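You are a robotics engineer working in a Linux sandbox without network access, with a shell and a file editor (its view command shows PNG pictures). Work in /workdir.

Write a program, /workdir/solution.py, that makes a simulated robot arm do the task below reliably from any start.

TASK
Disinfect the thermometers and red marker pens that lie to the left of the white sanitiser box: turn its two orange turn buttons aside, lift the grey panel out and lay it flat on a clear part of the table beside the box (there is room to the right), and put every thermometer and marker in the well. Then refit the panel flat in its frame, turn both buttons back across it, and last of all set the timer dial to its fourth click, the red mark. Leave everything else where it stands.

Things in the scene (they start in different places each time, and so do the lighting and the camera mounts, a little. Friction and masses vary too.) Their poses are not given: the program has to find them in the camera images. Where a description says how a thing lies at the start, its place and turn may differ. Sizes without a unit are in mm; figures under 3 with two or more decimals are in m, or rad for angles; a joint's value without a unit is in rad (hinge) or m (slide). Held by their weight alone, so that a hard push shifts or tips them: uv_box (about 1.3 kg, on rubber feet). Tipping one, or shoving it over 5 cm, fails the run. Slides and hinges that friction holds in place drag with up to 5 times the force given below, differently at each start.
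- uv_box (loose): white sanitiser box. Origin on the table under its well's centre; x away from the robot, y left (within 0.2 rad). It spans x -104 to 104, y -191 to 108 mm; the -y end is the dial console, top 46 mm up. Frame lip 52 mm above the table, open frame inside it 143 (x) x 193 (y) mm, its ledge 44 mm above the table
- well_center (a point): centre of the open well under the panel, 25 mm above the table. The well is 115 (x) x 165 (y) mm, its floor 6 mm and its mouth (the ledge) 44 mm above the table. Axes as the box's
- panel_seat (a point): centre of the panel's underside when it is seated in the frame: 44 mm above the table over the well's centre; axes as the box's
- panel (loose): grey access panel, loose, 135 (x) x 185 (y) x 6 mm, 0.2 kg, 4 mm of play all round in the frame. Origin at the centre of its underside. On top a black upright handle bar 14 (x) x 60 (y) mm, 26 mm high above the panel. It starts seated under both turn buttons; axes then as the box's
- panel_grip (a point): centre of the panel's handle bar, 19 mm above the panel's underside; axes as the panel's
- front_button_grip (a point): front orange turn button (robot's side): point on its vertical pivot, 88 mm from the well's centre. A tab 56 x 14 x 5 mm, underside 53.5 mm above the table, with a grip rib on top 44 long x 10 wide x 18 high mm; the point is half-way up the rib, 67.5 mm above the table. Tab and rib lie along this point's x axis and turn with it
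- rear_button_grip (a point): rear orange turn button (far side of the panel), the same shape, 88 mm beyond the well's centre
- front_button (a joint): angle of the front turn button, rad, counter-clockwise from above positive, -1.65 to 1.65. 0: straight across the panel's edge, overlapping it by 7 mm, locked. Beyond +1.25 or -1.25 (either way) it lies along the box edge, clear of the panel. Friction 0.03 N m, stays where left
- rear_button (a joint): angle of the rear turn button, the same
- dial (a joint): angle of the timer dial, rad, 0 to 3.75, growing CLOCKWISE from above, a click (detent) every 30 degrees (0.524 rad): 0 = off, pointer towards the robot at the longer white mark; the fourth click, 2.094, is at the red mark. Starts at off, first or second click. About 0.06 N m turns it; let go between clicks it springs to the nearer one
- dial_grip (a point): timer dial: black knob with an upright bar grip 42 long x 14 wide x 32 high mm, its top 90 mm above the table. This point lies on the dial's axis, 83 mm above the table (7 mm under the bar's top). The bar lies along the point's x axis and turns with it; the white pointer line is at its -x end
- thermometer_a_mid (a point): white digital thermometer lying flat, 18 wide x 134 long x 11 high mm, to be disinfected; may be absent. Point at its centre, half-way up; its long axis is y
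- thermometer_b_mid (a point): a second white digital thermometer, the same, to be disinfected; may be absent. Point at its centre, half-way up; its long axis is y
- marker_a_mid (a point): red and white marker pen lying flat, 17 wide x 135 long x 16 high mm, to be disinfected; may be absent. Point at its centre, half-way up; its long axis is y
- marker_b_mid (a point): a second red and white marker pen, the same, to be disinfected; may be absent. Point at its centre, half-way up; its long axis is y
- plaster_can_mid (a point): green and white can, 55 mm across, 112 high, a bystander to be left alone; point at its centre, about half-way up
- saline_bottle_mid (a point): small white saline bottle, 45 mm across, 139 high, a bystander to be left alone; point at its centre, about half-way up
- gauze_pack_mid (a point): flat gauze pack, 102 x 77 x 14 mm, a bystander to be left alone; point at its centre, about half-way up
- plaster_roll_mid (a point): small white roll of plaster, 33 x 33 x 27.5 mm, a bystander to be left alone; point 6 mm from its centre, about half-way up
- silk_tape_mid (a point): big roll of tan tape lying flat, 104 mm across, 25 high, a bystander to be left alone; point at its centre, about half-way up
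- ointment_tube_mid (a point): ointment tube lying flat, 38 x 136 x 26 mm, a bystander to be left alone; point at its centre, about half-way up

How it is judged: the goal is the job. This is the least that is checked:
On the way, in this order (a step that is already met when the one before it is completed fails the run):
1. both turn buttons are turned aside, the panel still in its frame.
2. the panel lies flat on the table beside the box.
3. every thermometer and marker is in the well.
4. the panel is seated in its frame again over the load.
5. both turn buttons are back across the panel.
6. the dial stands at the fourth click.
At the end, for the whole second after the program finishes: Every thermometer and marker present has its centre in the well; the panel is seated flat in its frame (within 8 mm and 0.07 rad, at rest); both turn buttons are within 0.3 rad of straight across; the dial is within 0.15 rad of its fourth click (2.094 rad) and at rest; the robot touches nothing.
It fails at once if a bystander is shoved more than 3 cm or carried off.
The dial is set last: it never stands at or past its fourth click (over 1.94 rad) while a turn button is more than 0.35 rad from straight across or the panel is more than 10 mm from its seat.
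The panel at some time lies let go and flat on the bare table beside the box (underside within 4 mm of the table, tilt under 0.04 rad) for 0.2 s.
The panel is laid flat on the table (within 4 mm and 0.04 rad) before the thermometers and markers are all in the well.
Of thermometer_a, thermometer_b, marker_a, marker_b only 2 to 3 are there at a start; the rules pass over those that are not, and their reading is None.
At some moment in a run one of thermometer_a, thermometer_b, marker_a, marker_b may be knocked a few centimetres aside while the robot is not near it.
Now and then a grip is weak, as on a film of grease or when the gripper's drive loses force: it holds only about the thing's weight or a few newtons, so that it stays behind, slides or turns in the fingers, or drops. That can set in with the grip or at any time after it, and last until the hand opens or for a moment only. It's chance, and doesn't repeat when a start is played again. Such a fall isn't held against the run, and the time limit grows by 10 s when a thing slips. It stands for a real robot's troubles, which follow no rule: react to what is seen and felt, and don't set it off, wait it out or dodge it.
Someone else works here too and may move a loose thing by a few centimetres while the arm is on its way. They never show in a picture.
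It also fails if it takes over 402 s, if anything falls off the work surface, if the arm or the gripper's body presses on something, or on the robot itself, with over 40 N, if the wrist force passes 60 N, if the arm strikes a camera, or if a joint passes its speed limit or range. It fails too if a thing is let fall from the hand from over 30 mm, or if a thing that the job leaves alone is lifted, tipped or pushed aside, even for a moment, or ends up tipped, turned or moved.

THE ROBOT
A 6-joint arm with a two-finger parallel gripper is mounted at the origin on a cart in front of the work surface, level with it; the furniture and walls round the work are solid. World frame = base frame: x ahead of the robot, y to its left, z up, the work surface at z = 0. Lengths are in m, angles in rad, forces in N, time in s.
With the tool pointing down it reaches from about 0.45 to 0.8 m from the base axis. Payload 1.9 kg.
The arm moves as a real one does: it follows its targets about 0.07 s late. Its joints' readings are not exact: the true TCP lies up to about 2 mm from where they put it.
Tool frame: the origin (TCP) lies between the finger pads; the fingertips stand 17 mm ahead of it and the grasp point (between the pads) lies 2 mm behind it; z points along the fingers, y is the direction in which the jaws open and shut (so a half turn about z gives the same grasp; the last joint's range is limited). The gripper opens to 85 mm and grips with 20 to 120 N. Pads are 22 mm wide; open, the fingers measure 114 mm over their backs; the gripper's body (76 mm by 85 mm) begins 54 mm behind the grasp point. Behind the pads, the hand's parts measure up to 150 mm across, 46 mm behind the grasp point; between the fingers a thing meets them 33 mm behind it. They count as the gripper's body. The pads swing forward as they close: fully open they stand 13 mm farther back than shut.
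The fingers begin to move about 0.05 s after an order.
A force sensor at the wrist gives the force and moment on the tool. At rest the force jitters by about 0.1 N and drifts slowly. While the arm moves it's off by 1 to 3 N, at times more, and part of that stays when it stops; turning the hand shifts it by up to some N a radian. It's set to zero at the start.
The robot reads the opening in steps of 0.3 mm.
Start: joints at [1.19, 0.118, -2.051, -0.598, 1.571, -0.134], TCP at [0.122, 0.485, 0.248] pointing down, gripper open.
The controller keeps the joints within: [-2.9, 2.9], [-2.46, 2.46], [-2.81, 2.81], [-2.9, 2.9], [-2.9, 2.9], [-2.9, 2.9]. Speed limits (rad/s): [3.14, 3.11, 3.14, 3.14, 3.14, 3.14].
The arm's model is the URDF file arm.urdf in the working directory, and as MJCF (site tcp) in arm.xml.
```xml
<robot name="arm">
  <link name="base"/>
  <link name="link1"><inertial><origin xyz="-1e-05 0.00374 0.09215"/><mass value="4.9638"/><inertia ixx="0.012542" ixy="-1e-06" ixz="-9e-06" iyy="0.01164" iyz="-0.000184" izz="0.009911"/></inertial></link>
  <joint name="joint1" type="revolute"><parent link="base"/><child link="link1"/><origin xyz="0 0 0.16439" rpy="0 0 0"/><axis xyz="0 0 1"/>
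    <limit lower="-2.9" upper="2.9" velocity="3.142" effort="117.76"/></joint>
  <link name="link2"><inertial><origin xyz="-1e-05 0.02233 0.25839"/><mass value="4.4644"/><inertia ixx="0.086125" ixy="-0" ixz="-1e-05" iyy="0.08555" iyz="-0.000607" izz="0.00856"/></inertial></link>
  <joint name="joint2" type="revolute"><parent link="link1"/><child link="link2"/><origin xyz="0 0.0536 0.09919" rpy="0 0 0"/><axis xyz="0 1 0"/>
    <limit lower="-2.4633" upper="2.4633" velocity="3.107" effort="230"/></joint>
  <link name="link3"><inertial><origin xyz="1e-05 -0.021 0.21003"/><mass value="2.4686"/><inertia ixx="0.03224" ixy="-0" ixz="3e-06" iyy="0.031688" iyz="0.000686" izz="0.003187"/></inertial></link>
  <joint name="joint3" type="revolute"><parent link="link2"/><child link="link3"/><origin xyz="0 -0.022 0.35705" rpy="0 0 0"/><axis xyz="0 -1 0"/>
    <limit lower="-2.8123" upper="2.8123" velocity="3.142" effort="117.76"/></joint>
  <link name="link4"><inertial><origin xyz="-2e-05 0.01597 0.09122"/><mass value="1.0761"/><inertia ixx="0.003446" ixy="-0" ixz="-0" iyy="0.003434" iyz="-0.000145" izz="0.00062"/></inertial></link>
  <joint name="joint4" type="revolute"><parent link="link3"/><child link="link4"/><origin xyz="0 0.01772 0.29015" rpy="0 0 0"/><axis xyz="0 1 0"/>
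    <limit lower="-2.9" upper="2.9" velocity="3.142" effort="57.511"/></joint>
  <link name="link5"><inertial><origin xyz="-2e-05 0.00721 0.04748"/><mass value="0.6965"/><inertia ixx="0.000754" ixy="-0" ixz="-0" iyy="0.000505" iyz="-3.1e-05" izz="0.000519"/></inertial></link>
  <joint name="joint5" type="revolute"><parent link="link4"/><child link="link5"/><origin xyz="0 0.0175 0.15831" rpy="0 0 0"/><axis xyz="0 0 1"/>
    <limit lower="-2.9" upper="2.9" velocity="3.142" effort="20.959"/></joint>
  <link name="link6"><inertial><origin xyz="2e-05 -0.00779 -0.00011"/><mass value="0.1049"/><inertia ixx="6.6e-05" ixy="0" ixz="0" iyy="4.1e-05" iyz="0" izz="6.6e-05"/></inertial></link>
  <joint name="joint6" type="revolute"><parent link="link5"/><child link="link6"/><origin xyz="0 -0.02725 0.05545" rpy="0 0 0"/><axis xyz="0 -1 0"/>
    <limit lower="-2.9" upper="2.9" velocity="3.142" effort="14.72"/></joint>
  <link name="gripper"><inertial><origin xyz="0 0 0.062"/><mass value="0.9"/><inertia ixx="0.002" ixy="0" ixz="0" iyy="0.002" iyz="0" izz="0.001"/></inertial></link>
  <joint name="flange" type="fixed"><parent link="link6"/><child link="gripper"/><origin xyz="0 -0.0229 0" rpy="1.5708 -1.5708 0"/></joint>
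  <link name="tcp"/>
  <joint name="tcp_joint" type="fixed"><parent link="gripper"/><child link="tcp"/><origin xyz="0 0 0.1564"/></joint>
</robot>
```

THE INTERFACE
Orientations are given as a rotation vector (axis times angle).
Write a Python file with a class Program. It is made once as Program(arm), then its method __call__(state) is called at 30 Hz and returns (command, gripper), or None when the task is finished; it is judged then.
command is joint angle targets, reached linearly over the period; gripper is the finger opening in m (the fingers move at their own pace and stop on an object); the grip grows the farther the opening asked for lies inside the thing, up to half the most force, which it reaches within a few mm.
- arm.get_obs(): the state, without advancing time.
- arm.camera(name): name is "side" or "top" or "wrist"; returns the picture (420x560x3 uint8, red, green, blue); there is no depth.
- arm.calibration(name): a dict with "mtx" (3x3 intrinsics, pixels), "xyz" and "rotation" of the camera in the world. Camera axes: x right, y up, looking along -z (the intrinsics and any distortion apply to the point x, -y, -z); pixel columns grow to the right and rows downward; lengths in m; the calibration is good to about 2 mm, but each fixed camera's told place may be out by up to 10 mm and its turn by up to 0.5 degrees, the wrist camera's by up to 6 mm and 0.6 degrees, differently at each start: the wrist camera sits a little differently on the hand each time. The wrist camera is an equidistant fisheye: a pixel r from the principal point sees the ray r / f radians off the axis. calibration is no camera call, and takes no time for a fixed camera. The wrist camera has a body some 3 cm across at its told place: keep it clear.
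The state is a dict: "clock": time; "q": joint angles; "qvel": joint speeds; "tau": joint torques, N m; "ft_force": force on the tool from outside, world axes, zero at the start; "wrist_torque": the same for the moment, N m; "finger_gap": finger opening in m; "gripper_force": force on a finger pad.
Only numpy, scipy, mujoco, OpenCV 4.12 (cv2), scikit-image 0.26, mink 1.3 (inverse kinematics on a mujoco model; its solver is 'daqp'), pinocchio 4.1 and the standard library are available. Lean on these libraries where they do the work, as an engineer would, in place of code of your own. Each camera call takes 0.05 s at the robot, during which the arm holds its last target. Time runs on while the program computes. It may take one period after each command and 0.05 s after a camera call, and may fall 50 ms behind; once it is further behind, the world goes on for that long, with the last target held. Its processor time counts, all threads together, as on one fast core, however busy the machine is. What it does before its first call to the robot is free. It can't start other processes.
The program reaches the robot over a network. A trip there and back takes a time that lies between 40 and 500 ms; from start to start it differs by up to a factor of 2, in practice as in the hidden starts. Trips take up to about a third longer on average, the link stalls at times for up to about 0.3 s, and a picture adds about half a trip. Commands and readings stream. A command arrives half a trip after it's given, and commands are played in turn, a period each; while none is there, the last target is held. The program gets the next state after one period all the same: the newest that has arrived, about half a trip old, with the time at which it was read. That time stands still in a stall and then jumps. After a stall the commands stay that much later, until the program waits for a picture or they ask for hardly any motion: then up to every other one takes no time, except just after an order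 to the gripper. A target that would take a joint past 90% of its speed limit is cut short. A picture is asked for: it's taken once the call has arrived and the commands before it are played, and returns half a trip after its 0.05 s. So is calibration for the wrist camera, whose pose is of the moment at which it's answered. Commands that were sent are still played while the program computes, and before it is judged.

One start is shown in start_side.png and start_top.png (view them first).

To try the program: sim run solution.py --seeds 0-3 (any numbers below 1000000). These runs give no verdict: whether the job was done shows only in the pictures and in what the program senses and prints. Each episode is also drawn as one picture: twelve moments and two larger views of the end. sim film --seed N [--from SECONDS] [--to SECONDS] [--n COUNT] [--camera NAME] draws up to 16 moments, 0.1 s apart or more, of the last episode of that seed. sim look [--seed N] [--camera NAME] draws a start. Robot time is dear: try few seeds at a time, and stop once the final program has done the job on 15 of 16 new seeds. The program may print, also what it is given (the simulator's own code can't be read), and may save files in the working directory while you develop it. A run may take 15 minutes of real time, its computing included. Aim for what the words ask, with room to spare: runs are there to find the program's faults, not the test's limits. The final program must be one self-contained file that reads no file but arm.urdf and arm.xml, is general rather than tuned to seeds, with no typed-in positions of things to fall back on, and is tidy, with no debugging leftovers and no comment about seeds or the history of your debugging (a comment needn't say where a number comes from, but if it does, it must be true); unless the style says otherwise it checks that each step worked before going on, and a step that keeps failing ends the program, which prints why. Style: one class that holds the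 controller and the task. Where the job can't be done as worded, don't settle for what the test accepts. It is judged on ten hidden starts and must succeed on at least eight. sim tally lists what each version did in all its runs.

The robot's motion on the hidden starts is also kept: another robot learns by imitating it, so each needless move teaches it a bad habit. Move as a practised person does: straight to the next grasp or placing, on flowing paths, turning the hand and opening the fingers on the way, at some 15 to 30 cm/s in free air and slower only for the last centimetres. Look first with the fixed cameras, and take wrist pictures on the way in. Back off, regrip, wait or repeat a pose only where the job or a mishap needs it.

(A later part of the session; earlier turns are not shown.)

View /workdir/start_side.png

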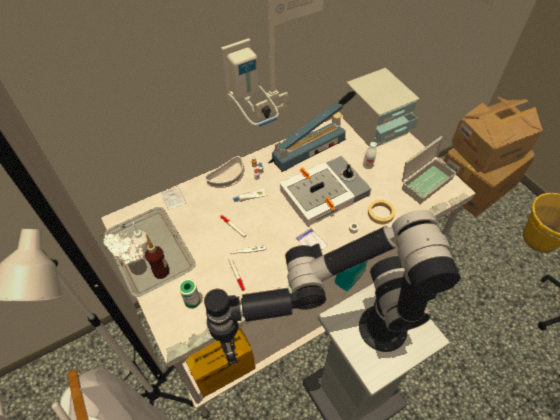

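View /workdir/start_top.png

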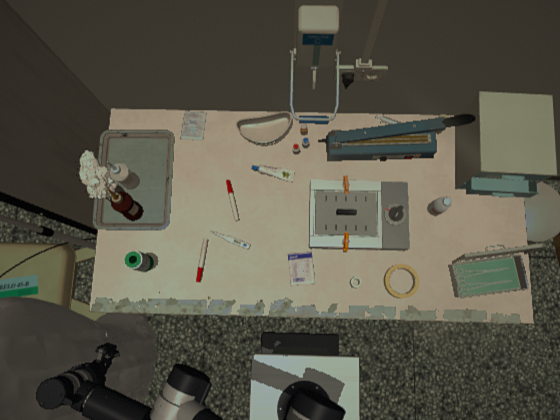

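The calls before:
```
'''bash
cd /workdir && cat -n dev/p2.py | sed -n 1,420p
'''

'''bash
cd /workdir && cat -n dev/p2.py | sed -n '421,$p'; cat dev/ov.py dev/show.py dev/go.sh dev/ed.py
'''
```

```text
     1	
     2	
     3	# ---------------------------------------------------------------- planning
     4	# A hand pose is (x, y, z, yaw, tilt about x, tilt about y). Its frame has z pointing up the
     5	# fingers, x towards the wrist camera, and y along the jaws' travel.
     6	
     7	def hand_pose(xy, z, yaw):
     8	    return np.array([xy[0], xy[1], z, yaw, 0.0, 0.0])
     9	
    10	
    11	def frame_of(hand):
    12	    return transform(hand[:3], (*hand[4:], 0)) @ flat_pose(0, 0, 0, hand[3])
    13	
    14	
    15	def hand_of(frame):
    16	    lean = np.cross((0, 0, 1), frame[:3, 2])
    17	    lean *= tilt_of(frame) / max(np.linalg.norm(lean), 1e-9)
    18	    return np.array([*frame[:3, 3], yaw_of(transform((0, 0, 0), -lean) @ frame), *lean[:2]])
    19	
    20	
    21	def raised(hand, height):
    22	    return hand + (0, 0, height, 0, 0, 0)
    23	
    24	
    25	def timed_path(start, bends, goal, creep=0.0, creep_speed=SPEED):
    26	    """Hand poses, one per period, from start to goal past (corner, radius) bends.
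    27	
    28	    The hand slows down to take the last `creep` metres at `creep_speed`.
    29	    """
    30	    bends = [(corner, radius) for corner, radius in bends
    31	             if min(np.abs(corner - start).max(), np.abs(corner - goal).max()) > 1e-4]
    32	    corners = np.array([start, *(corner for corner, _ in bends), goal]) * PATH_SCALE
    33	    t = np.linspace(0, 1, 60)[:, None]
    34	    pieces = [corners[:1]]
    35	    for i, (_, radius) in enumerate(bends, 1):
    36	        ends = []
    37	        for j in (i - 1, i + 1):
    38	            leg, most = corners[j] - corners[i], 0.5 if 0 < j <= len(bends) else 1.0
    39	            ends.append(corners[i] + leg * min(most, radius / max(np.linalg.norm(leg), 1e-9)))
    40	        pieces.append((1 - t) ** 2 * ends[0] + 2 * t * (1 - t) * corners[i] + t ** 2 * ends[1])
    41	    points = np.vstack(pieces + [corners[-1:]])
    42	    along = np.append(0, np.cumsum(np.linalg.norm(np.diff(points, axis=0), axis=1)))
    43	    if along[-1] < 1e-4:
    44	        return np.array([goal])
    45	
    46	    def at(distances):
    47	        return np.column_stack([np.interp(distances, along, column) for column in points.T])
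    48	
    49	    s = np.linspace(0, along[-1], 200)
    50	    bend = np.linalg.norm(np.gradient(np.gradient(at(s), s, axis=0), s, axis=0), axis=1)
    51	    limit = np.clip(np.sqrt(1.5 * ACCELERATION / (bend + 1e-9)), 0.05, SPEED)
    52	    limit = np.minimum(limit, creep_speed + 9 * np.maximum(s[-1] - s - creep, 0))
    53	    limit[[0, -1]] = 0
    54	    speed = np.sqrt((limit ** 2 + 2 * ACCELERATION * np.abs(s - s[:, None])).min(1))
    55	    times = np.append(0, np.cumsum(2 * np.diff(s) / (speed[1:] + speed[:-1])))
    56	    progress = np.interp(np.arange(-3, times[-1] / PERIOD + 5) * PERIOD, times, s)
    57	    return at(np.convolve(progress, np.array([1, 2, 2, 2, 1]) / 8, "valid")) / PATH_SCALE
    58	
    59	
    60	def in_well(box, item):
    61	    """Whether the item lies within the well's mouth from end to end."""
    62	    return block_distance(to_local(box, item_ends(item))[:, :2], 0, WELL_HALF).max() < 0.004
    63	
    64	
    65	def nearest(items, like, reach):
    66	    """The item of the same kind that lies closest to another, within reach; or None."""
    67	    distances = [np.linalg.norm(item.centre - like.centre) if item.kind == like.kind else np.inf
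    68	                 for item in items]
    69	    return items[np.argmin(distances)] if min(distances, default=np.inf) < reach else None
    70	
    71	
    72	def box_blocks():
    73	    """The open box with its buttons aside, as (middle, half size) blocks that stand on the table."""
    74	    blocks = [((*BOX_MID, 0), (*BOX_HALF, FLOOR_Z)), ((*DIAL, 0), (0.104, 0.042, CONSOLE_Z)),
    75	              ((*DIAL, 0), (0.034, 0.034, SCALE_Z)), ((*DIAL, 0), (0.021, 0.021, DIAL_TOP))]
    76	    blocks += [((*pivot, 0), (0.009, 0.028, RIB_TOP)) for pivot in BUTTONS.values()]
    77	    for (inner, top), side in itertools.product(((WELL_HALF, LEDGE_Z), (FRAME_HALF, LIP_Z)), (-1, 1)):
    78	        mid, half = side * (LIP_HALF + inner) / 2, (LIP_HALF - inner) / 2
    79	        blocks += [((mid[0], 0, 0), (half[0], LIP_HALF[1], top)),
    80	                   ((0, mid[1], 0), (LIP_HALF[0], half[1], top))]
    81	    return np.array(blocks)
    82	
    83	
    84	def panel_grasp(panel):
    85	    return hand_of(panel @ flat_pose(0, 0, PANEL_GRASP_Z, -np.pi / 2))
    86	
    87	
    88	class Program:
    89	    """The task, written as generators that yield one (joint targets, opening) per period."""
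    90	
    91	    def __init__(self, arm):
    92	        self.arm = arm
    93	        model = mujoco.MjModel.from_xml_path("arm.xml")
    94	        self.commanded, self.measured = mink.Configuration(model), mink.Configuration(model)
    95	        self.reach_task = mink.FrameTask("tcp", "site", position_cost=1.0, orientation_cost=0.3)
    96	        self.limits = [mink.ConfigurationLimit(model, min_distance_from_limits=0.03)]
    97	        self.state = self.hand = self.opening = self.view = None
    98	        self.held_width = None     # the finger gap on the thing in hand
    99	        self.held_at = None        # the joint angles when it was last felt
   100	        self.mount = self.wrist_mtx = self.top = None
   101	        self.box = self.panel = self.spot = self.bottle = self.can = self.overhangs = self.clutter = None
   102	        self.buttons, self.dial, self.panel_lost = {}, CLICK, False
   103	        self.items, self.item_count, self.stowed = [], 0, []
   104	        self.steps = self.run()
   105	
   106	    def __call__(self, state):
   107	        self.state = state
   108	        if state["gripper_force"] > 2:
   109	            self.held_at = state["q"]
   110	        try:
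   111	            return next(self.steps, None)
   112	        except RuntimeError as reason:
   113	            print(f"Stopped: {reason}.")
   114	            return None
   115	
   116	    def run(self):
   117	        self.survey()
   118	        yield from self.unlock()
   119	        yield from self.lay_panel_aside()
   120	        yield from self.load_well()
   121	        yield from self.refit_panel()
   122	        yield from self.lock()
   123	        yield from self.set_dial()
   124	        print(f"Done: {self.item_count} items in the well, panel locked, "
   125	              f"dial at {self.dial:.2f} rad.")
   126	
   127	    # ------------------------------------------------------------ motion
   128	
   129	    def tool_at(self, q):
   130	        self.measured.update(q)
   131	        return self.measured.get_transform_frame_to_world("tcp", "site").as_matrix()
   132	
   133	    def command(self, hand):
   134	        self.hand, self.view = hand, None
   135	        self.reach_task.set_target(mink.SE3.from_matrix(frame_of(hand) @ TOOL_DOWN))
   136	        for _ in range(2):
   137	            step = mink.solve_ik(self.commanded, [self.reach_task], 1.0, "daqp", 1e-8,
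   138	                                 limits=self.limits)
   139	            self.commanded.integrate_inplace(step, 1.0)
   140	        return self.commanded.q, self.opening
   141	
   142	    def wait(self, seconds):
   143	        for _ in range(round(seconds / PERIOD)):
   144	            yield self.commanded.q, self.opening
   145	
   146	    def dropped(self):
   147	        return self.held_width is not None and self.state["finger_gap"] < 0.5 * self.held_width
   148	
   149	    def travel(self, goal, rise=0.022, height=0.0, opening=None):
   150	        """Go straight up by `rise`, then over to the goal at no less than `height`.
   151	
   152	        Returns False, having stopped early, if the thing in hand is lost.
   153	        """
   154	        start = self.hand
   155	        height = max(height, min(goal[2], start[2] + rise + 0.06))
   156	        lift, drop = max(height - start[2], 0), max(height - goal[2], 0)
   157	        path = timed_path(start, [(hand_pose(start, start[2] + lift, start[3]), max(lift - rise, 0.01)),
   158	                                  (raised(goal, drop), np.clip(drop, 0.01, 0.06))], goal)
   159	        for i, hand in enumerate(path):
   160	            if self.dropped():
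   161	                for ahead in np.cumsum(np.linspace(0.85, 0.1, 6)):
   162	                    yield self.command(np.array([np.interp(i - 1 + ahead, range(len(path)), column)
   163	                                                 for column in path.T]))
   164	                return False
   165	            if opening is not None and hand[2] >= start[2] + 0.9 * min(rise, lift) - 0.001:
   166	                self.opening = opening
   167	            yield self.command(hand)
   168	        return not self.dropped()
   169	
   170	    def descend(self, goal, straight, creep=0.004, creep_speed=0.04):
   171	        """Go down to the goal, the last `straight` metres along the fingers; False on a bump."""
   172	        aside = np.linalg.norm(np.delete((goal - self.hand) * PATH_SCALE, 2))
   173	        above = goal.copy()
   174	        above[:3] += frame_of(goal)[:3, 2] * min(straight + 0.015 + aside, self.hand[2] - goal[2])
   175	        resting = self.state["ft_force"][2]
   176	        for hand in timed_path(self.hand, [(above, 0.015 + aside / 2)], goal, creep, creep_speed):
   177	            if self.state["ft_force"][2] - resting > BUMP_FORCE:
   178	                touch = self.tool_at(self.state["q"])[2, 3]
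   179	                for back in timed_path(self.hand, [], raised(self.hand, touch - self.hand[2])):
   180	                    yield self.command(back)
   181	                print("The hand met something on its way down.")
   182	                return False
   183	            yield self.command(hand)
   184	        return True
   185	
   186	    def grip(self, width):
   187	        """Close on a thing of about this width; True if it is there and firmly held."""
   188	        self.opening = 0.0
   189	        for _ in range(round(1.6 / PERIOD)):
   190	            yield from self.wait(PERIOD)
   191	            if self.state["gripper_force"] > 50 or self.state["finger_gap"] < 0.002:
   192	                break
   193	        gap = self.state["finger_gap"]
   194	        if abs(gap - width) < 0.008 and self.state["gripper_force"] > 30:
   195	            self.held_width = gap
   196	            return True
   197	        print(f"Poor grip: gap {1000 * gap:.1f} mm, force {self.state['gripper_force']:.0f} N.")
   198	        yield from self.release()
   199	        return False
   200	
   201	    def release(self, opening=OPENING):
   202	        self.opening, self.held_width = opening, None
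   203	        yield from self.wait(0.27)
   204	
   205	    def height_over(self, goal, half, more=()):
   206	        """Height of the tallest thing that a rectangle carried straight to the goal passes over."""
   207	        things = [(to_world(self.box, (*DIAL, 0))[:2], 0.04, DIAL_TOP),
   208	                  (self.bottle, BOTTLE_RADIUS, BOTTLE_TOP), (self.can, CAN_RADIUS, CAN_TOP), *more]
   209	        frames = [flat_pose(*hand[:4]) for hand in np.linspace(self.hand, goal, 25)]
   210	        return max([RIB_TOP] + [
   211	            top for xy, radius, top in things if xy is not None and radius + 0.014 > min(
   212	                block_distance((xy - f[:2, 3]) @ f[:2, :2], 0, half).min(initial=1) for f in frames)])
   213	
   214	    def hover(self, goal, rise=0.022):
   215	        """Take the empty hand to a pose over the work, and return the wrist camera's view there."""
   216	        if self.view is None or np.abs((goal - self.hand) * PATH_SCALE).max() > 0.04:
   217	            height = self.height_over(goal, (0.03, 0.05)) + TIP_AHEAD + 0.018
   218	            yield from self.travel(goal, rise, height, OPENING)
   219	            yield from self.look()
   220	        return self.view
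   221	
   222	    # ------------------------------------------------------------ seeing
   223	
   224	    def fixed_view(self, name):
   225	        told = self.arm.calibration(name)
   226	        return make_view(self.arm.camera(name), transform(told["xyz"], told["rotation"]),
   227	                         told["mtx"], False)
   228	
   229	    def top_view(self):
   230	        return make_view(self.arm.camera("top"), self.top.pose, self.top.mtx, False)
   231	
   232	    def wrist_view(self):
   233	        """The wrist camera's whole view, and the tool's pose when it was taken."""
   234	        picture = self.arm.camera("wrist")
   235	        self.state = self.arm.get_obs()
   236	        q = self.state["q"] - 0.04 * self.state["qvel"]
   237	        if np.abs(q - self.commanded.q).max() > 0.012:   # a stale reading, from before the stop
   238	            q = self.commanded.q
   239	        tool = self.tool_at(q)
   240	        return make_view(picture, tool @ self.mount, self.wrist_mtx, True), tool
   241	
   242	    def look(self):
   243	        """Take a wrist picture, which stays in self.view until the hand moves."""
   244	        yield from self.wait(0.1)
   245	        view, tool = self.wrist_view()
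   246	        self.view = self.without_hand(view, tool)
   247	        return tool @ TOOL_DOWN
   248	
   249	    def without_hand(self, view, tool):
   250	        return hide(view, [to_world(tool, s) for s in hand_solids(self.state["finger_gap"])], 3)
   251	
   252	    def survey(self):
   253	        """Find everything roughly with the fixed cameras."""
   254	        self.commanded.update(self.state["q"])
   255	        tool = self.tool_at(self.state["q"])
   256	        self.hand, self.opening = hand_of(tool @ TOOL_DOWN), OPENING
   257	        self.top, side = self.fixed_view("top"), self.fixed_view("side")
   258	        told = self.arm.calibration("wrist")
   259	        self.mount = np.linalg.inv(tool) @ transform(told["xyz"], told["rotation"])
   260	        self.wrist_mtx = told["mtx"]
   261	        self.box, box_from_side = find_box(self.top), find_box(side)
   262	        if self.box is None:
   263	            raise RuntimeError("the top camera does not show the box")
   264	        if box_from_side is not None:
   265	            side = aligned(side, box_from_side, self.box)
   266	        self.buttons = {name: button_angle(self.top, self.box, name, 0) or 0.0 for name in BUTTONS}
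   267	        self.items = [item for item in find_items(self.top)
   268	                      if to_local(self.box, item.centre)[1] > 0 and not self.over_box(item.centre)]
   269	        self.item_count = len(self.items)
   270	        if not self.items:
   271	            raise RuntimeError("no thermometer or marker is to be seen left of the box")
   272	        self.bottle, self.can = find_bottle([self.top, side], self.box), find_can(self.top)
   273	        self.overhangs = find_overhangs([self.top, side])
   274	        self.clutter = find_clutter(self.top, self.items)
   275	        self.spot = find_clear_spot(self.top, side, self.box, self.bottle, self.items, self.overhangs)
   276	        if self.spot is None:
   277	            raise RuntimeError("there is no clear place for the panel beside the box")
   278	
   279	    def over_box(self, point):
   280	        return block_distance(to_local(self.box, point)[..., :2], BOX_MID, BOX_HALF).min() < 0
   281	
   282	    def calibrate(self):
   283	        """On the way in, place the wrist camera by the fingertips and the top camera by the box."""
   284	        for attempt in range(TRIES):
   285	            over = to_world(self.box, (-0.075 + 0.015 * attempt, 0, 0))
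   286	            yield from self.travel(hand_pose(over, 0.16 + 0.015 * attempt,
   287	                                             yaw_of(self.box) + self.buttons["front"]))
   288	            yield from self.wait(0.2)
   289	            view, tool = self.wrist_view()
   290	            tips = Part(fingertip_edges(self.state["finger_gap"]), tool, FIXED)
   291	            seen, _ = search(view, tips.edges, tool, 0.011, np.zeros(1), 0.0005)
   292	            view = aligned(view, seen, tool)
   293	            seat = self.box @ transform((0, 0, LEDGE_Z))
   294	            panel, _ = search(view, model_part(view, panel_edges, seat).edges, seat, 0.06,
   295	                              np.linspace(-0.3, 0.3, 25))
   296	            parts = [tips, model_part(view, panel_edges, panel, LEVEL),
   297	                     model_part(view, box_edges, panel @ transform((0, 0, -LEDGE_Z)), LEVEL)]
   298	            (_, panel, box), camera, shares = fit(view, parts, MOUNT_PLAY,
   299	                                                  (0.004, 0.003, 0.002, 0.0015))
   300	            if shares[0] > 0.75 and min(shares) > 0.55:
   301	                break
   302	        else:
   303	            raise RuntimeError("the wrist camera does not show the box clearly")
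   304	        self.mount = np.linalg.inv(tool) @ camera
   305	        self.view = self.without_hand(view._replace(pose=camera), tool)
   306	        box = flat_pose(*box[:2, 3], 0, yaw_of(box))
   307	        shift = box[:3, 3] - self.box[:3, 3]
   308	        self.top, self.spot = aligned(self.top, self.box, box), transform(shift) @ self.spot
   309	        self.items = [item._replace(centre=item.centre + shift) for item in self.items]
   310	        self.bottle, self.can = self.bottle + shift[:2], find_can(self.top)
   311	        self.overhangs, self.clutter = self.overhangs + shift[:2], self.clutter + shift[:2]
   312	        self.box, self.panel = box, panel
   313	
   314	    def see_box(self, view):
   315	        """Follow the box if it has clearly moved; otherwise average this sighting in."""
   316	        box, share = track(view, box_edges, self.box, 0.05, 0.2)
   317	        if np.linalg.norm((box - self.box)[:2, 3]) < 0.004:
   318	            self.box = flat_pose(*(box + self.box)[:3, 3] / 2, (yaw_of(box) + yaw_of(self.box)) / 2)
   319	        elif share > 0.55:
   320	            self.box = box
   321	
   322	    def see_buttons(self, view):
   323	        for name, expected in self.buttons.items():
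   324	            angle = button_angle(view, self.box, name, expected)
   325	            self.buttons[name] = expected if angle is None else angle
   326	
   327	    def see_panel(self, view):
   328	        """Update the panel's pose, level or not; False if it is not in the picture."""
   329	        level = LEDGE_Z if self.over_box(self.panel[:3, 3]) else 0.0
   330	        flat, _ = track(view, panel_edges, flat_pose(*self.panel[:2, 3], level, yaw_of(self.panel)))
   331	        panel, share = settle_panel(view, flat, LOOSE)
   332	        if tilt_of(self.panel) > 0.03 or abs(self.panel[2, 3] - level) > 0.005:
   333	            (leaning,), _, (leaning_share,) = fit(view, [model_part(view, panel_edges, self.panel, LOOSE)],
   334	                                                  reaches=(0.008, 0.005, 0.003, 0.002))
   335	            if leaning_share > share + 0.06:
   336	                panel, share = leaning, leaning_share
   337	        if share > 0.6:
   338	            self.panel = panel
   339	        return share > 0.6
   340	
   341	    def panel_seated(self):
   342	        offset = np.linalg.inv(self.box) @ self.panel
   343	        return (np.abs(offset[:2, 3]).max() < 0.006 and abs(offset[2, 3] - LEDGE_Z) < 0.002
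   344	                and tilt_of(offset) < 0.02)
   345	
   346	    def panel_on_table(self):
   347	        return abs(self.panel[2, 3]) < 0.002 and tilt_of(self.panel) < 0.02
   348	
   349	    # ------------------------------------------------------------ buttons and dial
   350	
   351	    def box_pose(self, pivot, z, angle):
   352	        return hand_pose(to_world(self.box, (*pivot, 0)), z, yaw_of(self.box) + angle)
   353	
   354	    def twist(self, pivot, z, width, start, end):
   355	        """Turn a bar on an upright pivot of the box from one angle to another.
   356	
   357	        The jaws only enclose the bar: clamped, it would wedge the hand against the box.
   358	        """
   359	        if (yield from self.descend(self.box_pose(pivot, z, start), 0.02)):
   360	            self.opening = width + 0.002
   361	            yield from self.wait(0.23)
   362	            goal = self.box_pose(pivot, z, end + 0.085 * np.sign(end - start))
   363	            for hand in timed_path(self.hand, [], goal, np.inf, 0.22):
   364	                yield self.command(hand)
   365	            yield from self.release()
   366	
   367	    def over_button(self, name):
   368	        return (yield from self.hover(self.box_pose(BUTTONS[name], 0.125, self.buttons[name])))
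   369	
   370	    def turn_buttons(self, goal):
   371	        for name in BUTTONS:
   372	            if abs(self.buttons[name] - goal) > 0.18:
   373	                view = yield from self.over_button(name)
   374	                self.see_box(view)
   375	                self.see_buttons(view)
   376	                yield from self.twist(BUTTONS[name], BUTTON_GRASP_Z, RIB_WIDTH,
   377	                                      self.buttons[name], goal)
   378	                self.buttons[name] = goal
   379	
   380	    def buttons_at(self, view, goal):
   381	        """Whether the view shows both buttons at this angle."""
   382	        angles = {name: button_angle(view, self.box, name, ASIDE / 2) for name in BUTTONS}
   383	        self.buttons.update({name: angle for name, angle in angles.items() if angle is not None})
   384	        return all(angle is not None and abs(angle - goal) <= 0.18 for angle in angles.values())
   385	
   386	    def unlock(self):
   387	        yield from self.calibrate()
   388	        for _ in range(TRIES):
   389	            yield from self.turn_buttons(ASIDE)
   390	            view = yield from self.over_panel()
   391	            self.see_box(view)
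   392	            if self.buttons_at(view, ASIDE):
   393	                return
   394	        raise RuntimeError("the turn buttons would not turn aside")
   395	
   396	    def over_dial(self):
   397	        view = yield from self.hover(self.box_pose(DIAL, 0.14, -self.dial))
   398	        self.see_box(view)
   399	        angle = dial_angle(view, self.box)
   400	        if angle is None:
   401	            raise RuntimeError("the dial's pointer cannot be seen")
   402	        self.dial = angle
   403	
   404	    def lock(self):
   405	        for _ in range(TRIES):
   406	            yield from self.turn_buttons(0.0)
   407	            yield from self.over_dial()
   408	            if self.buttons_at(self.top_view(), 0.0):
   409	                return
   410	        raise RuntimeError("the turn buttons would not turn across the panel")
   411	
   412	    def set_dial(self):
   413	        for _ in range(TRIES):
   414	            yield from self.twist(DIAL, DIAL_GRASP_Z, BAR_WIDTH, -self.dial, -4 * CLICK)
   415	            self.dial = yaw_of(self.box) - self.hand[3]
   416	            yield from self.over_dial()
   417	            if abs(self.dial - 4 * CLICK) < 0.1:
   418	                return
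   419	        raise RuntimeError("the dial would not go to its fourth click")
   420
```

```text
   421	    # ------------------------------------------------------------ panel
   422	
   423	    def over_panel(self):
   424	        """Hover over the panel and find it, from higher up first if it is not where it was."""
   425	        for _ in range(TRIES):
   426	            yaw = yaw_of(self.panel) - np.pi / 2
   427	            if self.panel_lost:
   428	                view = yield from self.hover(hand_pose(self.panel[:3, 3] - 0.03 * heading(yaw), 0.24, yaw))
   429	                self.panel, _ = find_fallen_panel(view, self.panel)
   430	            over = to_world(self.panel, (0, 0, 0.095))
   431	            view = yield from self.hover(hand_pose(over, over[2], yaw_of(self.panel) - np.pi / 2))
   432	            self.panel_lost = not self.see_panel(view)
   433	            if not self.panel_lost:
   434	                return view
   435	        raise RuntimeError("the panel cannot be found")
   436	
   437	    def carry_panel(self, to_seat):
   438	        """Take the panel under the hand to its seat or its spot; False if it did not get there."""
   439	        grasp = panel_grasp(self.panel)
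   440	        level = self.panel_on_table() or self.panel_seated()
   441	        if not level:
   442	            grasp[:3] += 0.004 * self.panel[:3, 2]
   443	        if not ((yield from self.descend(grasp, 0.026)) and (yield from self.grip(BAR_WIDTH))):
   444	            return False
   445	        in_hand = np.linalg.inv(frame_of(grasp)) @ self.panel
   446	        target = self.box @ transform((0, 0, LEDGE_Z)) if to_seat else self.spot
   447	        # The last look is taken where the fingertips would just clear the handle of a lost panel.
   448	        goal = raised(panel_grasp(target), 0.024)
   449	        height = PANEL_GRASP_Z + 0.022 + self.height_over(
   450	            goal, PANEL_HALF[::-1], [(self.overhangs[::2], -0.004, OVERHANG_TOP)])
   451	        height = max(height, grasp[2] + 0.06 + 0.06 * tilt_of(self.panel))
   452	        if (yield from self.travel(goal, height - grasp[2] - 0.04, height)):
   453	            frame = yield from self.look()
   454	        if self.dropped():
   455	            print("The panel slipped from the fingers.")
   456	            self.panel, self.panel_lost = self.tool_at(self.held_at) @ TOOL_DOWN @ in_hand, True
   457	            self.held_width = None
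   458	            return False
   459	        in_hand = self.panel_in_hand(frame, in_hand)
   460	        if to_seat:
   461	            outline = lattice((-0.0675, 0, 0.0675), np.linspace(-0.0925, 0.0925, 7), (0.003,))
   462	            self.see_box(hide(self.view, [to_world(frame @ in_hand, outline)], 4))
   463	            target = self.box @ transform((0, 0, LEDGE_Z))
   464	        self.opening = BAR_WIDTH - LIGHT_BITE
   465	        yield from self.descend(raised(hand_of(target @ np.linalg.inv(in_hand)), 0.001), 0.02,
   466	                                0.007 if to_seat else 0.002, 0.02)
   467	        self.panel = target
   468	        yield from self.release()
   469	        return True
   470	
   471	    def panel_in_hand(self, frame, expected):
   472	        """The held panel's pose in the hand's frame: it may have slid or swung between the pads."""
   473	        play = np.array([0.001, 0.02, 0.02, 0.3, 0.003, 0.01])
   474	        panel, share = settle_panel(self.view, frame @ expected, play)
   475	        if share < 0.6:
   476	            for slide, swing in itertools.product((0.0, -0.01), (-0.3, -0.1, 0.1, 0.3)):
   477	                guess = frame @ transform((0, 0, slide), (0, swing, 0)) @ expected
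   478	                (moved,), _, (moved_share,) = fit(
   479	                    self.view, [model_part(self.view, panel_edges, guess, play)],
   480	                    reaches=(0.008, 0.005, 0.003, 0.002))
   481	                if moved_share > share + 0.06:
   482	                    panel, share = moved, moved_share
   483	        return np.linalg.inv(frame) @ panel if share > 0.5 else expected
   484	
   485	    def lay_panel_aside(self):
   486	        for _ in range(TRIES):
   487	            if (yield from self.carry_panel(to_seat=False)):
   488	                yield from self.look()
   489	                if self.see_panel(self.view) and self.panel_on_table():
   490	                    return
   491	            yield from self.over_panel()
   492	            if self.panel_on_table():
   493	                return
   494	        raise RuntimeError("the panel could not be laid flat on the table")
   495	
   496	    def refit_panel(self):
   497	        for _ in range(TRIES):
   498	            if (yield from self.carry_panel(to_seat=True)):
   499	                view = yield from self.over_button("front")
   500	                self.see_box(view)
   501	                if self.see_panel(view) and self.panel_seated():
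   502	                    return
   503	            self.see_box((yield from self.over_panel()))
   504	            if self.panel_seated():
   505	                return
   506	        raise RuntimeError("the panel would not sit flat in its frame")
   507	
   508	    # ------------------------------------------------------------ thermometers and markers
   509	
   510	    def clearance(self, points):
   511	        """Least distance of the points from the box, the panel, the can and the other items."""
   512	        mid, half = box_blocks().transpose(1, 0, 2)
   513	        distances = [block_distance(to_local(self.box, points)[:, None], mid, half).min(1),
   514	                     block_distance(to_local(self.panel, points), 0, (*PANEL_HALF, PANEL_THICK))]
   515	        distances += [segment_distance(points, *item_ends(item)) - ITEM_WIDTH / 2
   516	                      for item in self.items + self.stowed]
   517	        if self.can is not None:
   518	            distances.append(np.maximum(np.linalg.norm(points[:, :2] - self.can, axis=1)
   519	                                        - CAN_RADIUS, points[:, 2] - CAN_TOP))
   520	        return np.min(distances)
   521	
   522	    def item_grasp(self, item, spare_turn=0.0):
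   523	        """The hand pose and opening that take the item near its middle with room round the hand."""
   524	        bearing = np.arctan2(item.centre[1], item.centre[0])
   525	        least = bearing - 2.95 + spare_turn   # the last joint's limit
   526	        near = np.clip(self.hand[3], least + np.pi / 2, bearing)
   527	        yaw = half_turn_near(np.arctan2(item.axis[1], item.axis[0]), near)
   528	        pitch = np.clip(-np.arctan(item.axis[2] / (item.axis @ heading(yaw))), -0.4, 0.4)
   529	        clutter = self.clutter[np.linalg.norm(self.clutter - item.centre[:2], axis=1) < 0.07]
   530	        best, best_score = None, -np.inf
   531	        for up, opening, skew, slide in itertools.product(
   532	                (0, 0.003), ITEM_OPENINGS, (0, 0.2, -0.2), (0, 0.01, -0.01, 0.02, -0.02)):
   533	            cost = 0.1 * abs(slide) + 0.015 * abs(skew) + 0.3 * (OPENING - opening) + 1.1 * up
   534	            if -cost <= best_score or (item.kind == "thermometer" and slide < -0.01):
   535	                continue
   536	            point = item.centre + (GRASP_AHEAD[item.kind] + slide) * item.axis
   537	            frame = (flat_pose(*point, max(yaw + skew, least)) @ transform((0, 0, 0), (0, pitch, 0))
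   538	                     @ transform((0, 0, ITEM_GRASP_Z - ITEM_HEIGHT[item.kind] / 2 + up)))
   539	            body = to_world(frame @ TOOL_DOWN, np.vstack(
   540	                [(s[:, None] + s)[np.triu_indices(len(s))] / 2 for s in hand_solids(opening)]))
   541	            room = self.clearance(body)
   542	            low = body[body[:, 2] < 0.026, None, :2]
   543	            bare = np.linalg.norm(low - clutter, axis=-1).min(initial=0.006)
   544	            score = min(room - 0.008, 0) + 2 * min(room - 0.002, 0) + bare - 0.006 - cost
   545	            if score > best_score:
   546	                best, best_score = (hand_of(frame), opening), score
   547	        return best
   548	
   549	    def see_load(self, view):
   550	        """Update the list of stowed items with those that the view shows in the well."""
   551	        inside = [item for item in find_items(view, FLOOR_Z) if in_well(self.box, item)]
   552	        for seen in inside:
   553	            before = nearest(self.stowed, seen, np.inf)
   554	            self.stowed = [item for item in self.stowed if item is not before]
   555	        self.stowed += inside
   556	
   557	    def over_item(self, item):
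   558	        """Hover over where the item was and return it as it lies now; None if it is not there."""
   559	        goal = self.item_grasp(item, spare_turn=0.12)[0]
   560	        ahead = heading(goal[3])
   561	        if not item.stray:
   562	            back = 0.03 if item.axis @ ahead < 0 else 0.0   # or a finger may hide the coloured end
   563	            view = yield from self.hover(hand_pose(goal[:3] - back * ahead, 0.095, goal[3]), 0.05)
   564	            found = [other for other in find_items(view) if not self.over_box(other.centre)]
   565	            seen = nearest(found, item, 0.07)
   566	            if seen is not None:
   567	                others = [other for other in found if other is not seen]
   568	                self.items = [nearest(others, other, 0.05) or other for other in self.items]
   569	                return seen
   570	        view = yield from self.hover(hand_pose(goal[:3] - 0.06 * ahead, 0.22, goal[3]), 0.05)
   571	        load = len(self.stowed)
   572	        self.see_load(view)
   573	        seen = nearest([other for other in find_items(view, FLOOR_Z)
   574	                        if not in_well(self.box, other) and not nearest(self.items, other, 0.015)],
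   575	                       item, 0.25)
   576	        if seen is None:
   577	            if item.kind == "thermometer" and len(self.stowed) == load:
   578	                return self.see_upturned(view, item.centre)
   579	            return None
   580	        flat = nearest(find_items(view), seen, 0.03)
   581	        return (yield from self.range_item(seen, flat)) if item.stray else flat
   582	
   583	    def see_upturned(self, view, near):
   584	        """A thermometer on the table with its face hidden, or None; one in the well is counted."""
   585	        solids = [to_world(self.box, mid + half * lattice((-1, 0, 1), (-1, 0, 1), (0, 1)))
   586	                  for mid, half in box_blocks()[1:]]
   587	        solids += [(item_ends(item)[:, None] + lattice((-0.01, 0.01), (-0.01, 0.01), (0,)))
   588	                   .reshape(-1, 3) for item in find_items(view) + self.items + self.stowed]
   589	        item, score = find_upturned_thermometer(hide(view, solids, 3), near)
   590	        if in_well(self.box, item):
   591	            if score > 0.4:
   592	                self.stowed.append(item)
   593	            return None
   594	        return item if score > 0.57 else None
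   595	
   596	    def range_item(self, seen, flat):
   597	        """Look at a fallen item from one side too, to tell how high it lies and how it slopes."""
   598	        eye = self.view.pose[:3, 3]
   599	        yaw = self.item_grasp(seen, spare_turn=0.12)[0][3]
   600	        aside = heading(yaw + np.pi / 2)
   601	        places = [seen.centre + ((eye - seen.centre) @ aside + side) * aside - 0.04 * heading(yaw)
   602	                  for side in (-0.11, 0.11)]
   603	        place = min(places, key=lambda p: abs(np.hypot(*p[:2]) - 0.6) + np.linalg.norm(p - seen.centre))
   604	        view = yield from self.hover(hand_pose(place, 0.19, yaw))
   605	        for other in find_items(view, FLOOR_Z):
   606	            if other.kind == seen.kind and other.axis @ seen.axis > 0.8:
   607	                true, miss = triangulate((eye, view.pose[:3, 3]), (seen, other))
   608	                if miss < 0.008 and -0.01 < true.centre[2] < 0.1:
   609	                    if mark_of(true)[2] < 0.016 and abs(true.axis[2]) < 0.15:
   610	                        return flat
   611	                    return true._replace(stray=True)
   612	        return None
   613	
   614	    def free_lane(self, kind):
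   615	        """Where across the well to lay the next item, and the hand's height for letting it go.
   616	
   617	        The fingertips stay as high as the items' tops, so that they cannot come down on one.
   618	        """
   619	        lanes = np.linspace(-0.026, 0.026, 27)
   620	        room, tips = np.full(len(lanes), 0.06), np.full(len(lanes), ITEM_HEIGHT[kind] - 0.001)
   621	        for item in self.stowed:
   622	            across = to_local(self.box, item_ends(item))[:, 0]
   623	            gaps = np.maximum(across.min() - lanes, lanes - across.max())
   624	            room = np.minimum(room, gaps)
   625	            tips = np.maximum(tips, (ITEM_HEIGHT[item.kind] + 0.005 * (gaps < 0.02)) * (gaps < 0.034))
   626	        return lanes[room.argmax()], FLOOR_Z + tips[room.argmax()] + TIP_AHEAD
   627	
   628	    def stow(self, item):
   629	        """Put one item into the well, following it if it is moved or lost on the way."""
   630	        for _ in range(TRIES):
   631	            item = yield from self.over_item(item)
   632	            if item is None:
   633	                return
   634	            grasp, self.opening = self.item_grasp(item)
   635	            if not ((yield from self.descend(grasp, 0.03, 0.008, 0.008 if item.stray else 0.04))
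   636	                    and (yield from self.grip(ITEM_WIDTH - 0.001))):
   637	                continue
   638	            held = item._replace(centre=to_local(frame_of(grasp), item.centre),
   639	                                 axis=item.axis @ frame_of(grasp)[:3, :3])
   640	            goal = self.box_pose((self.free_lane(item.kind)[0] + 0.005, 0.035), 0.125, -np.pi / 2)
   641	            height = self.height_over(goal, (ITEM_HALF + 0.015, 0.04)) + ITEM_GRASP_Z + 0.025
   642	            if (yield from self.travel(goal, 0.05, max(height, grasp[2] + 0.06))):
   643	                frame = yield from self.look()
   644	            if not self.dropped():
   645	                yield from self.lay_in_well(frame, held)
   646	                return
   647	            print(f"The {item.kind} slipped from the fingers.")
   648	            self.held_width = None
   649	            lost_at = self.tool_at(self.held_at)
   650	            if np.linalg.norm(lost_at[:3, 3] - grasp[:3]) > 0.03:
   651	                landing = lost_at[:3, 3] * (1, 1, 0)
   652	                item = Item(item.kind, landing, heading(self.hand[3]), stray=True)
   653	        raise RuntimeError(f"the {item.kind} could not be put into the well")
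   654	
   655	    def lay_in_well(self, frame, held):
   656	        """Lower the item, which is given in the hand's frame, from over the well and let it go."""
   657	        ahead, swing = held.centre[0], swing_in_hand(self.view, frame, held)
   658	        if swing:
   659	            print(f"The {held.kind} has swung {swing:.1f} rad in the fingers.")
   660	        outline = lattice(ahead + np.linspace(-0.08, 0.08, 5), (-0.009, 0.009), (-0.02, -0.004))
   661	        view = hide(self.view, [to_world(frame @ transform((0, 0, 0), (0, swing, 0)), outline)], 3)
   662	        self.see_box(view)
   663	        self.see_load(view)
   664	        lane, z = self.free_lane(held.kind)
   665	        lean = np.clip(swing, -0.45, 0.45)
   666	        pads = frame_of(self.box_pose((lane, ahead), z - 0.013 + 0.02 * abs(swing), -np.pi / 2))
   667	        self.opening = self.held_width + FIRM_BITE - LIGHT_BITE
   668	        yield from self.descend(hand_of(pads @ transform((0, 0, 0), (0, -lean, 0))
   669	                                        @ transform((0, 0, 0.013))),
   670	                                0.05, 0.002 + 0.06 * abs(swing - lean))
   671	        yield from self.release(self.held_width + 0.008)
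   672	        self.stowed.append(Item(held.kind, to_world(self.box, (lane, 0, 0.014)), self.box[:3, 1]))
   673	
   674	    def load_well(self):
   675	        for _ in range(TRIES):
   676	            while self.items:
   677	                yield from self.stow(self.items.pop(0))
   678	            view = yield from self.hover(self.box_pose((0, 0.01), 0.165, -np.pi / 2), 0.05)
   679	            self.see_box(view)
   680	            self.see_load(view)
   681	            self.items = [item._replace(stray=True) for item in find_items(view, FLOOR_Z)
   682	                          if not in_well(self.box, item)]
   683	            if self.items:
   684	                continue
   685	            yield from self.over_panel()
   686	            top = self.top_view()
   687	            self.see_load(top)
   688	            self.items = [item._replace(stray=True) for item in find_items(top)
   689	                          if not self.over_box(item.centre)]
   690	            if not self.items:
   691	                if len(self.stowed) < self.item_count:
   692	                    raise RuntimeError("a thermometer or marker has gone missing")
   693	                return
   694	        raise RuntimeError("not every thermometer and marker is in the well")
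import sys;from ld import load
from v import fk,K
from p1 import *
def getview(p):
    st=p['st'];H=fk(st['q']-.04*st['qvel']);return hide(make_view(p['im'],H@p['mount'],K,True),[to_world(H,s) for s in hand_solids(st['finger_gap'])],3),H
def overlay(p,v,parts):
    a=cv2.resize(cv2.convertScaleAbs(p['im'][...,::-1],alpha=1.4),None,fx=2,fy=2,interpolation=cv2.INTER_CUBIC)
    for model,pose in parts:
        e=model_part(v,model,pose).edges
        for q in match_edges(v,e,pose,.002)[1]:cv2.circle(a,tuple(np.int32((q*2+.5).round()).tolist()),1,(0,255,0),-1)
        for q in project(v,to_world(pose,e[:,0])):cv2.circle(a,tuple(np.int32((q*2+.5).round()).tolist()),1,(0,0,255),-1)
    return a[:740,60:1060]
if __name__=='__main__':
  ims=[]
  for arg in sys.argv[1:]:
    s,k,w=arg.split(',');pics=load(s)[0];k=int(k);p=pics[k];v,H=getview(p);n=pics[min(k+1,len(pics)-1)]
    ims.append(overlay(p,v,[(box_edges,n['box']) if w=='b' else (panel_edges,n['panel'])]))
  cv2.imwrite('dev/m.png',np.vstack([np.hstack(ims[i:i+2]) for i in range(0,len(ims),2)]))
import pickle,sys,cv2,numpy as np
from ld import load
pics,log,L=load(sys.argv[1])
if len(sys.argv)<3:print('\n'.join(L))
ims=[]
for k,p in enumerate(pics):
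    if k<2:continue
    a=cv2.resize(cv2.convertScaleAbs(p['im'][...,::-1],alpha=1.3),(400,300),interpolation=cv2.INTER_AREA);cv2.putText(a,f"{k} {p['st']['clock']:.1f}",(5,290),0,.7,(0,255,255),2);ims.append(a)
while len(ims)%5:ims.append(ims[0]*0)
g=np.full((400,2000,3),255,np.uint8);t=np.array([l[0]['clock'] for l in log]);x=t/t[-1]*1999
for s in range(0,int(t[-1]),5):cv2.putText(g,str(s),(int(s/t[-1]*1999),395),0,.5,0)
for y in range(-20,70,10):cv2.line(g,(0,300-4*y),(2000,300-4*y),(220,220,220))
H=np.array([l[2][:3] for l in log]);sp=np.r_[0,np.linalg.norm(np.diff(H,axis=0),axis=1)*3000]
for v,c in(([l[0]['ft_force'][2] for l in log],(0,0,255)),([np.hypot(*l[0]['ft_force'][:2]) for l in log],(255,0,255)),([l[0]['gripper_force'] for l in log],(0,150,0)),([l[0]['finger_gap']*1e3 for l in log],(255,0,0)),(sp,(150,150,150))):cv2.polylines(g,[np.int32(np.c_[x,300-4*np.array(v)])],False,c)
cv2.imwrite('dev/m.png',np.vstack([np.hstack(ims[i:i+5]) for i in range(0,len(ims),5)]+[g]))
cd /workdir; cat dev/p1.py dev/p2.py > solution.py; cat solution.py dev/dbg.py $EXTRA > dev/sol_dbg.py; mkdir -p dev/r
for s in "$@"; do rm -f dev/last.pkl; sim run dev/sol_dbg.py --seeds $s | grep -v '^1 run'; [ -f dev/last.pkl ] && mv dev/last.pkl dev/r/s$s.pkl; done
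def sub(f,*pairs):
    s=open(f).read()
    for a,b in zip(pairs[::2],pairs[1::2]):
        if isinstance(a,tuple):
            i=s.index(a[0]);j=s.index(a[1],i);s=s[:i]+b+s[j:]
        else:
            assert s.count(a)==1,(s.count(a),a);s=s.replace(a,b)
    open(f,'w').write(s)
```

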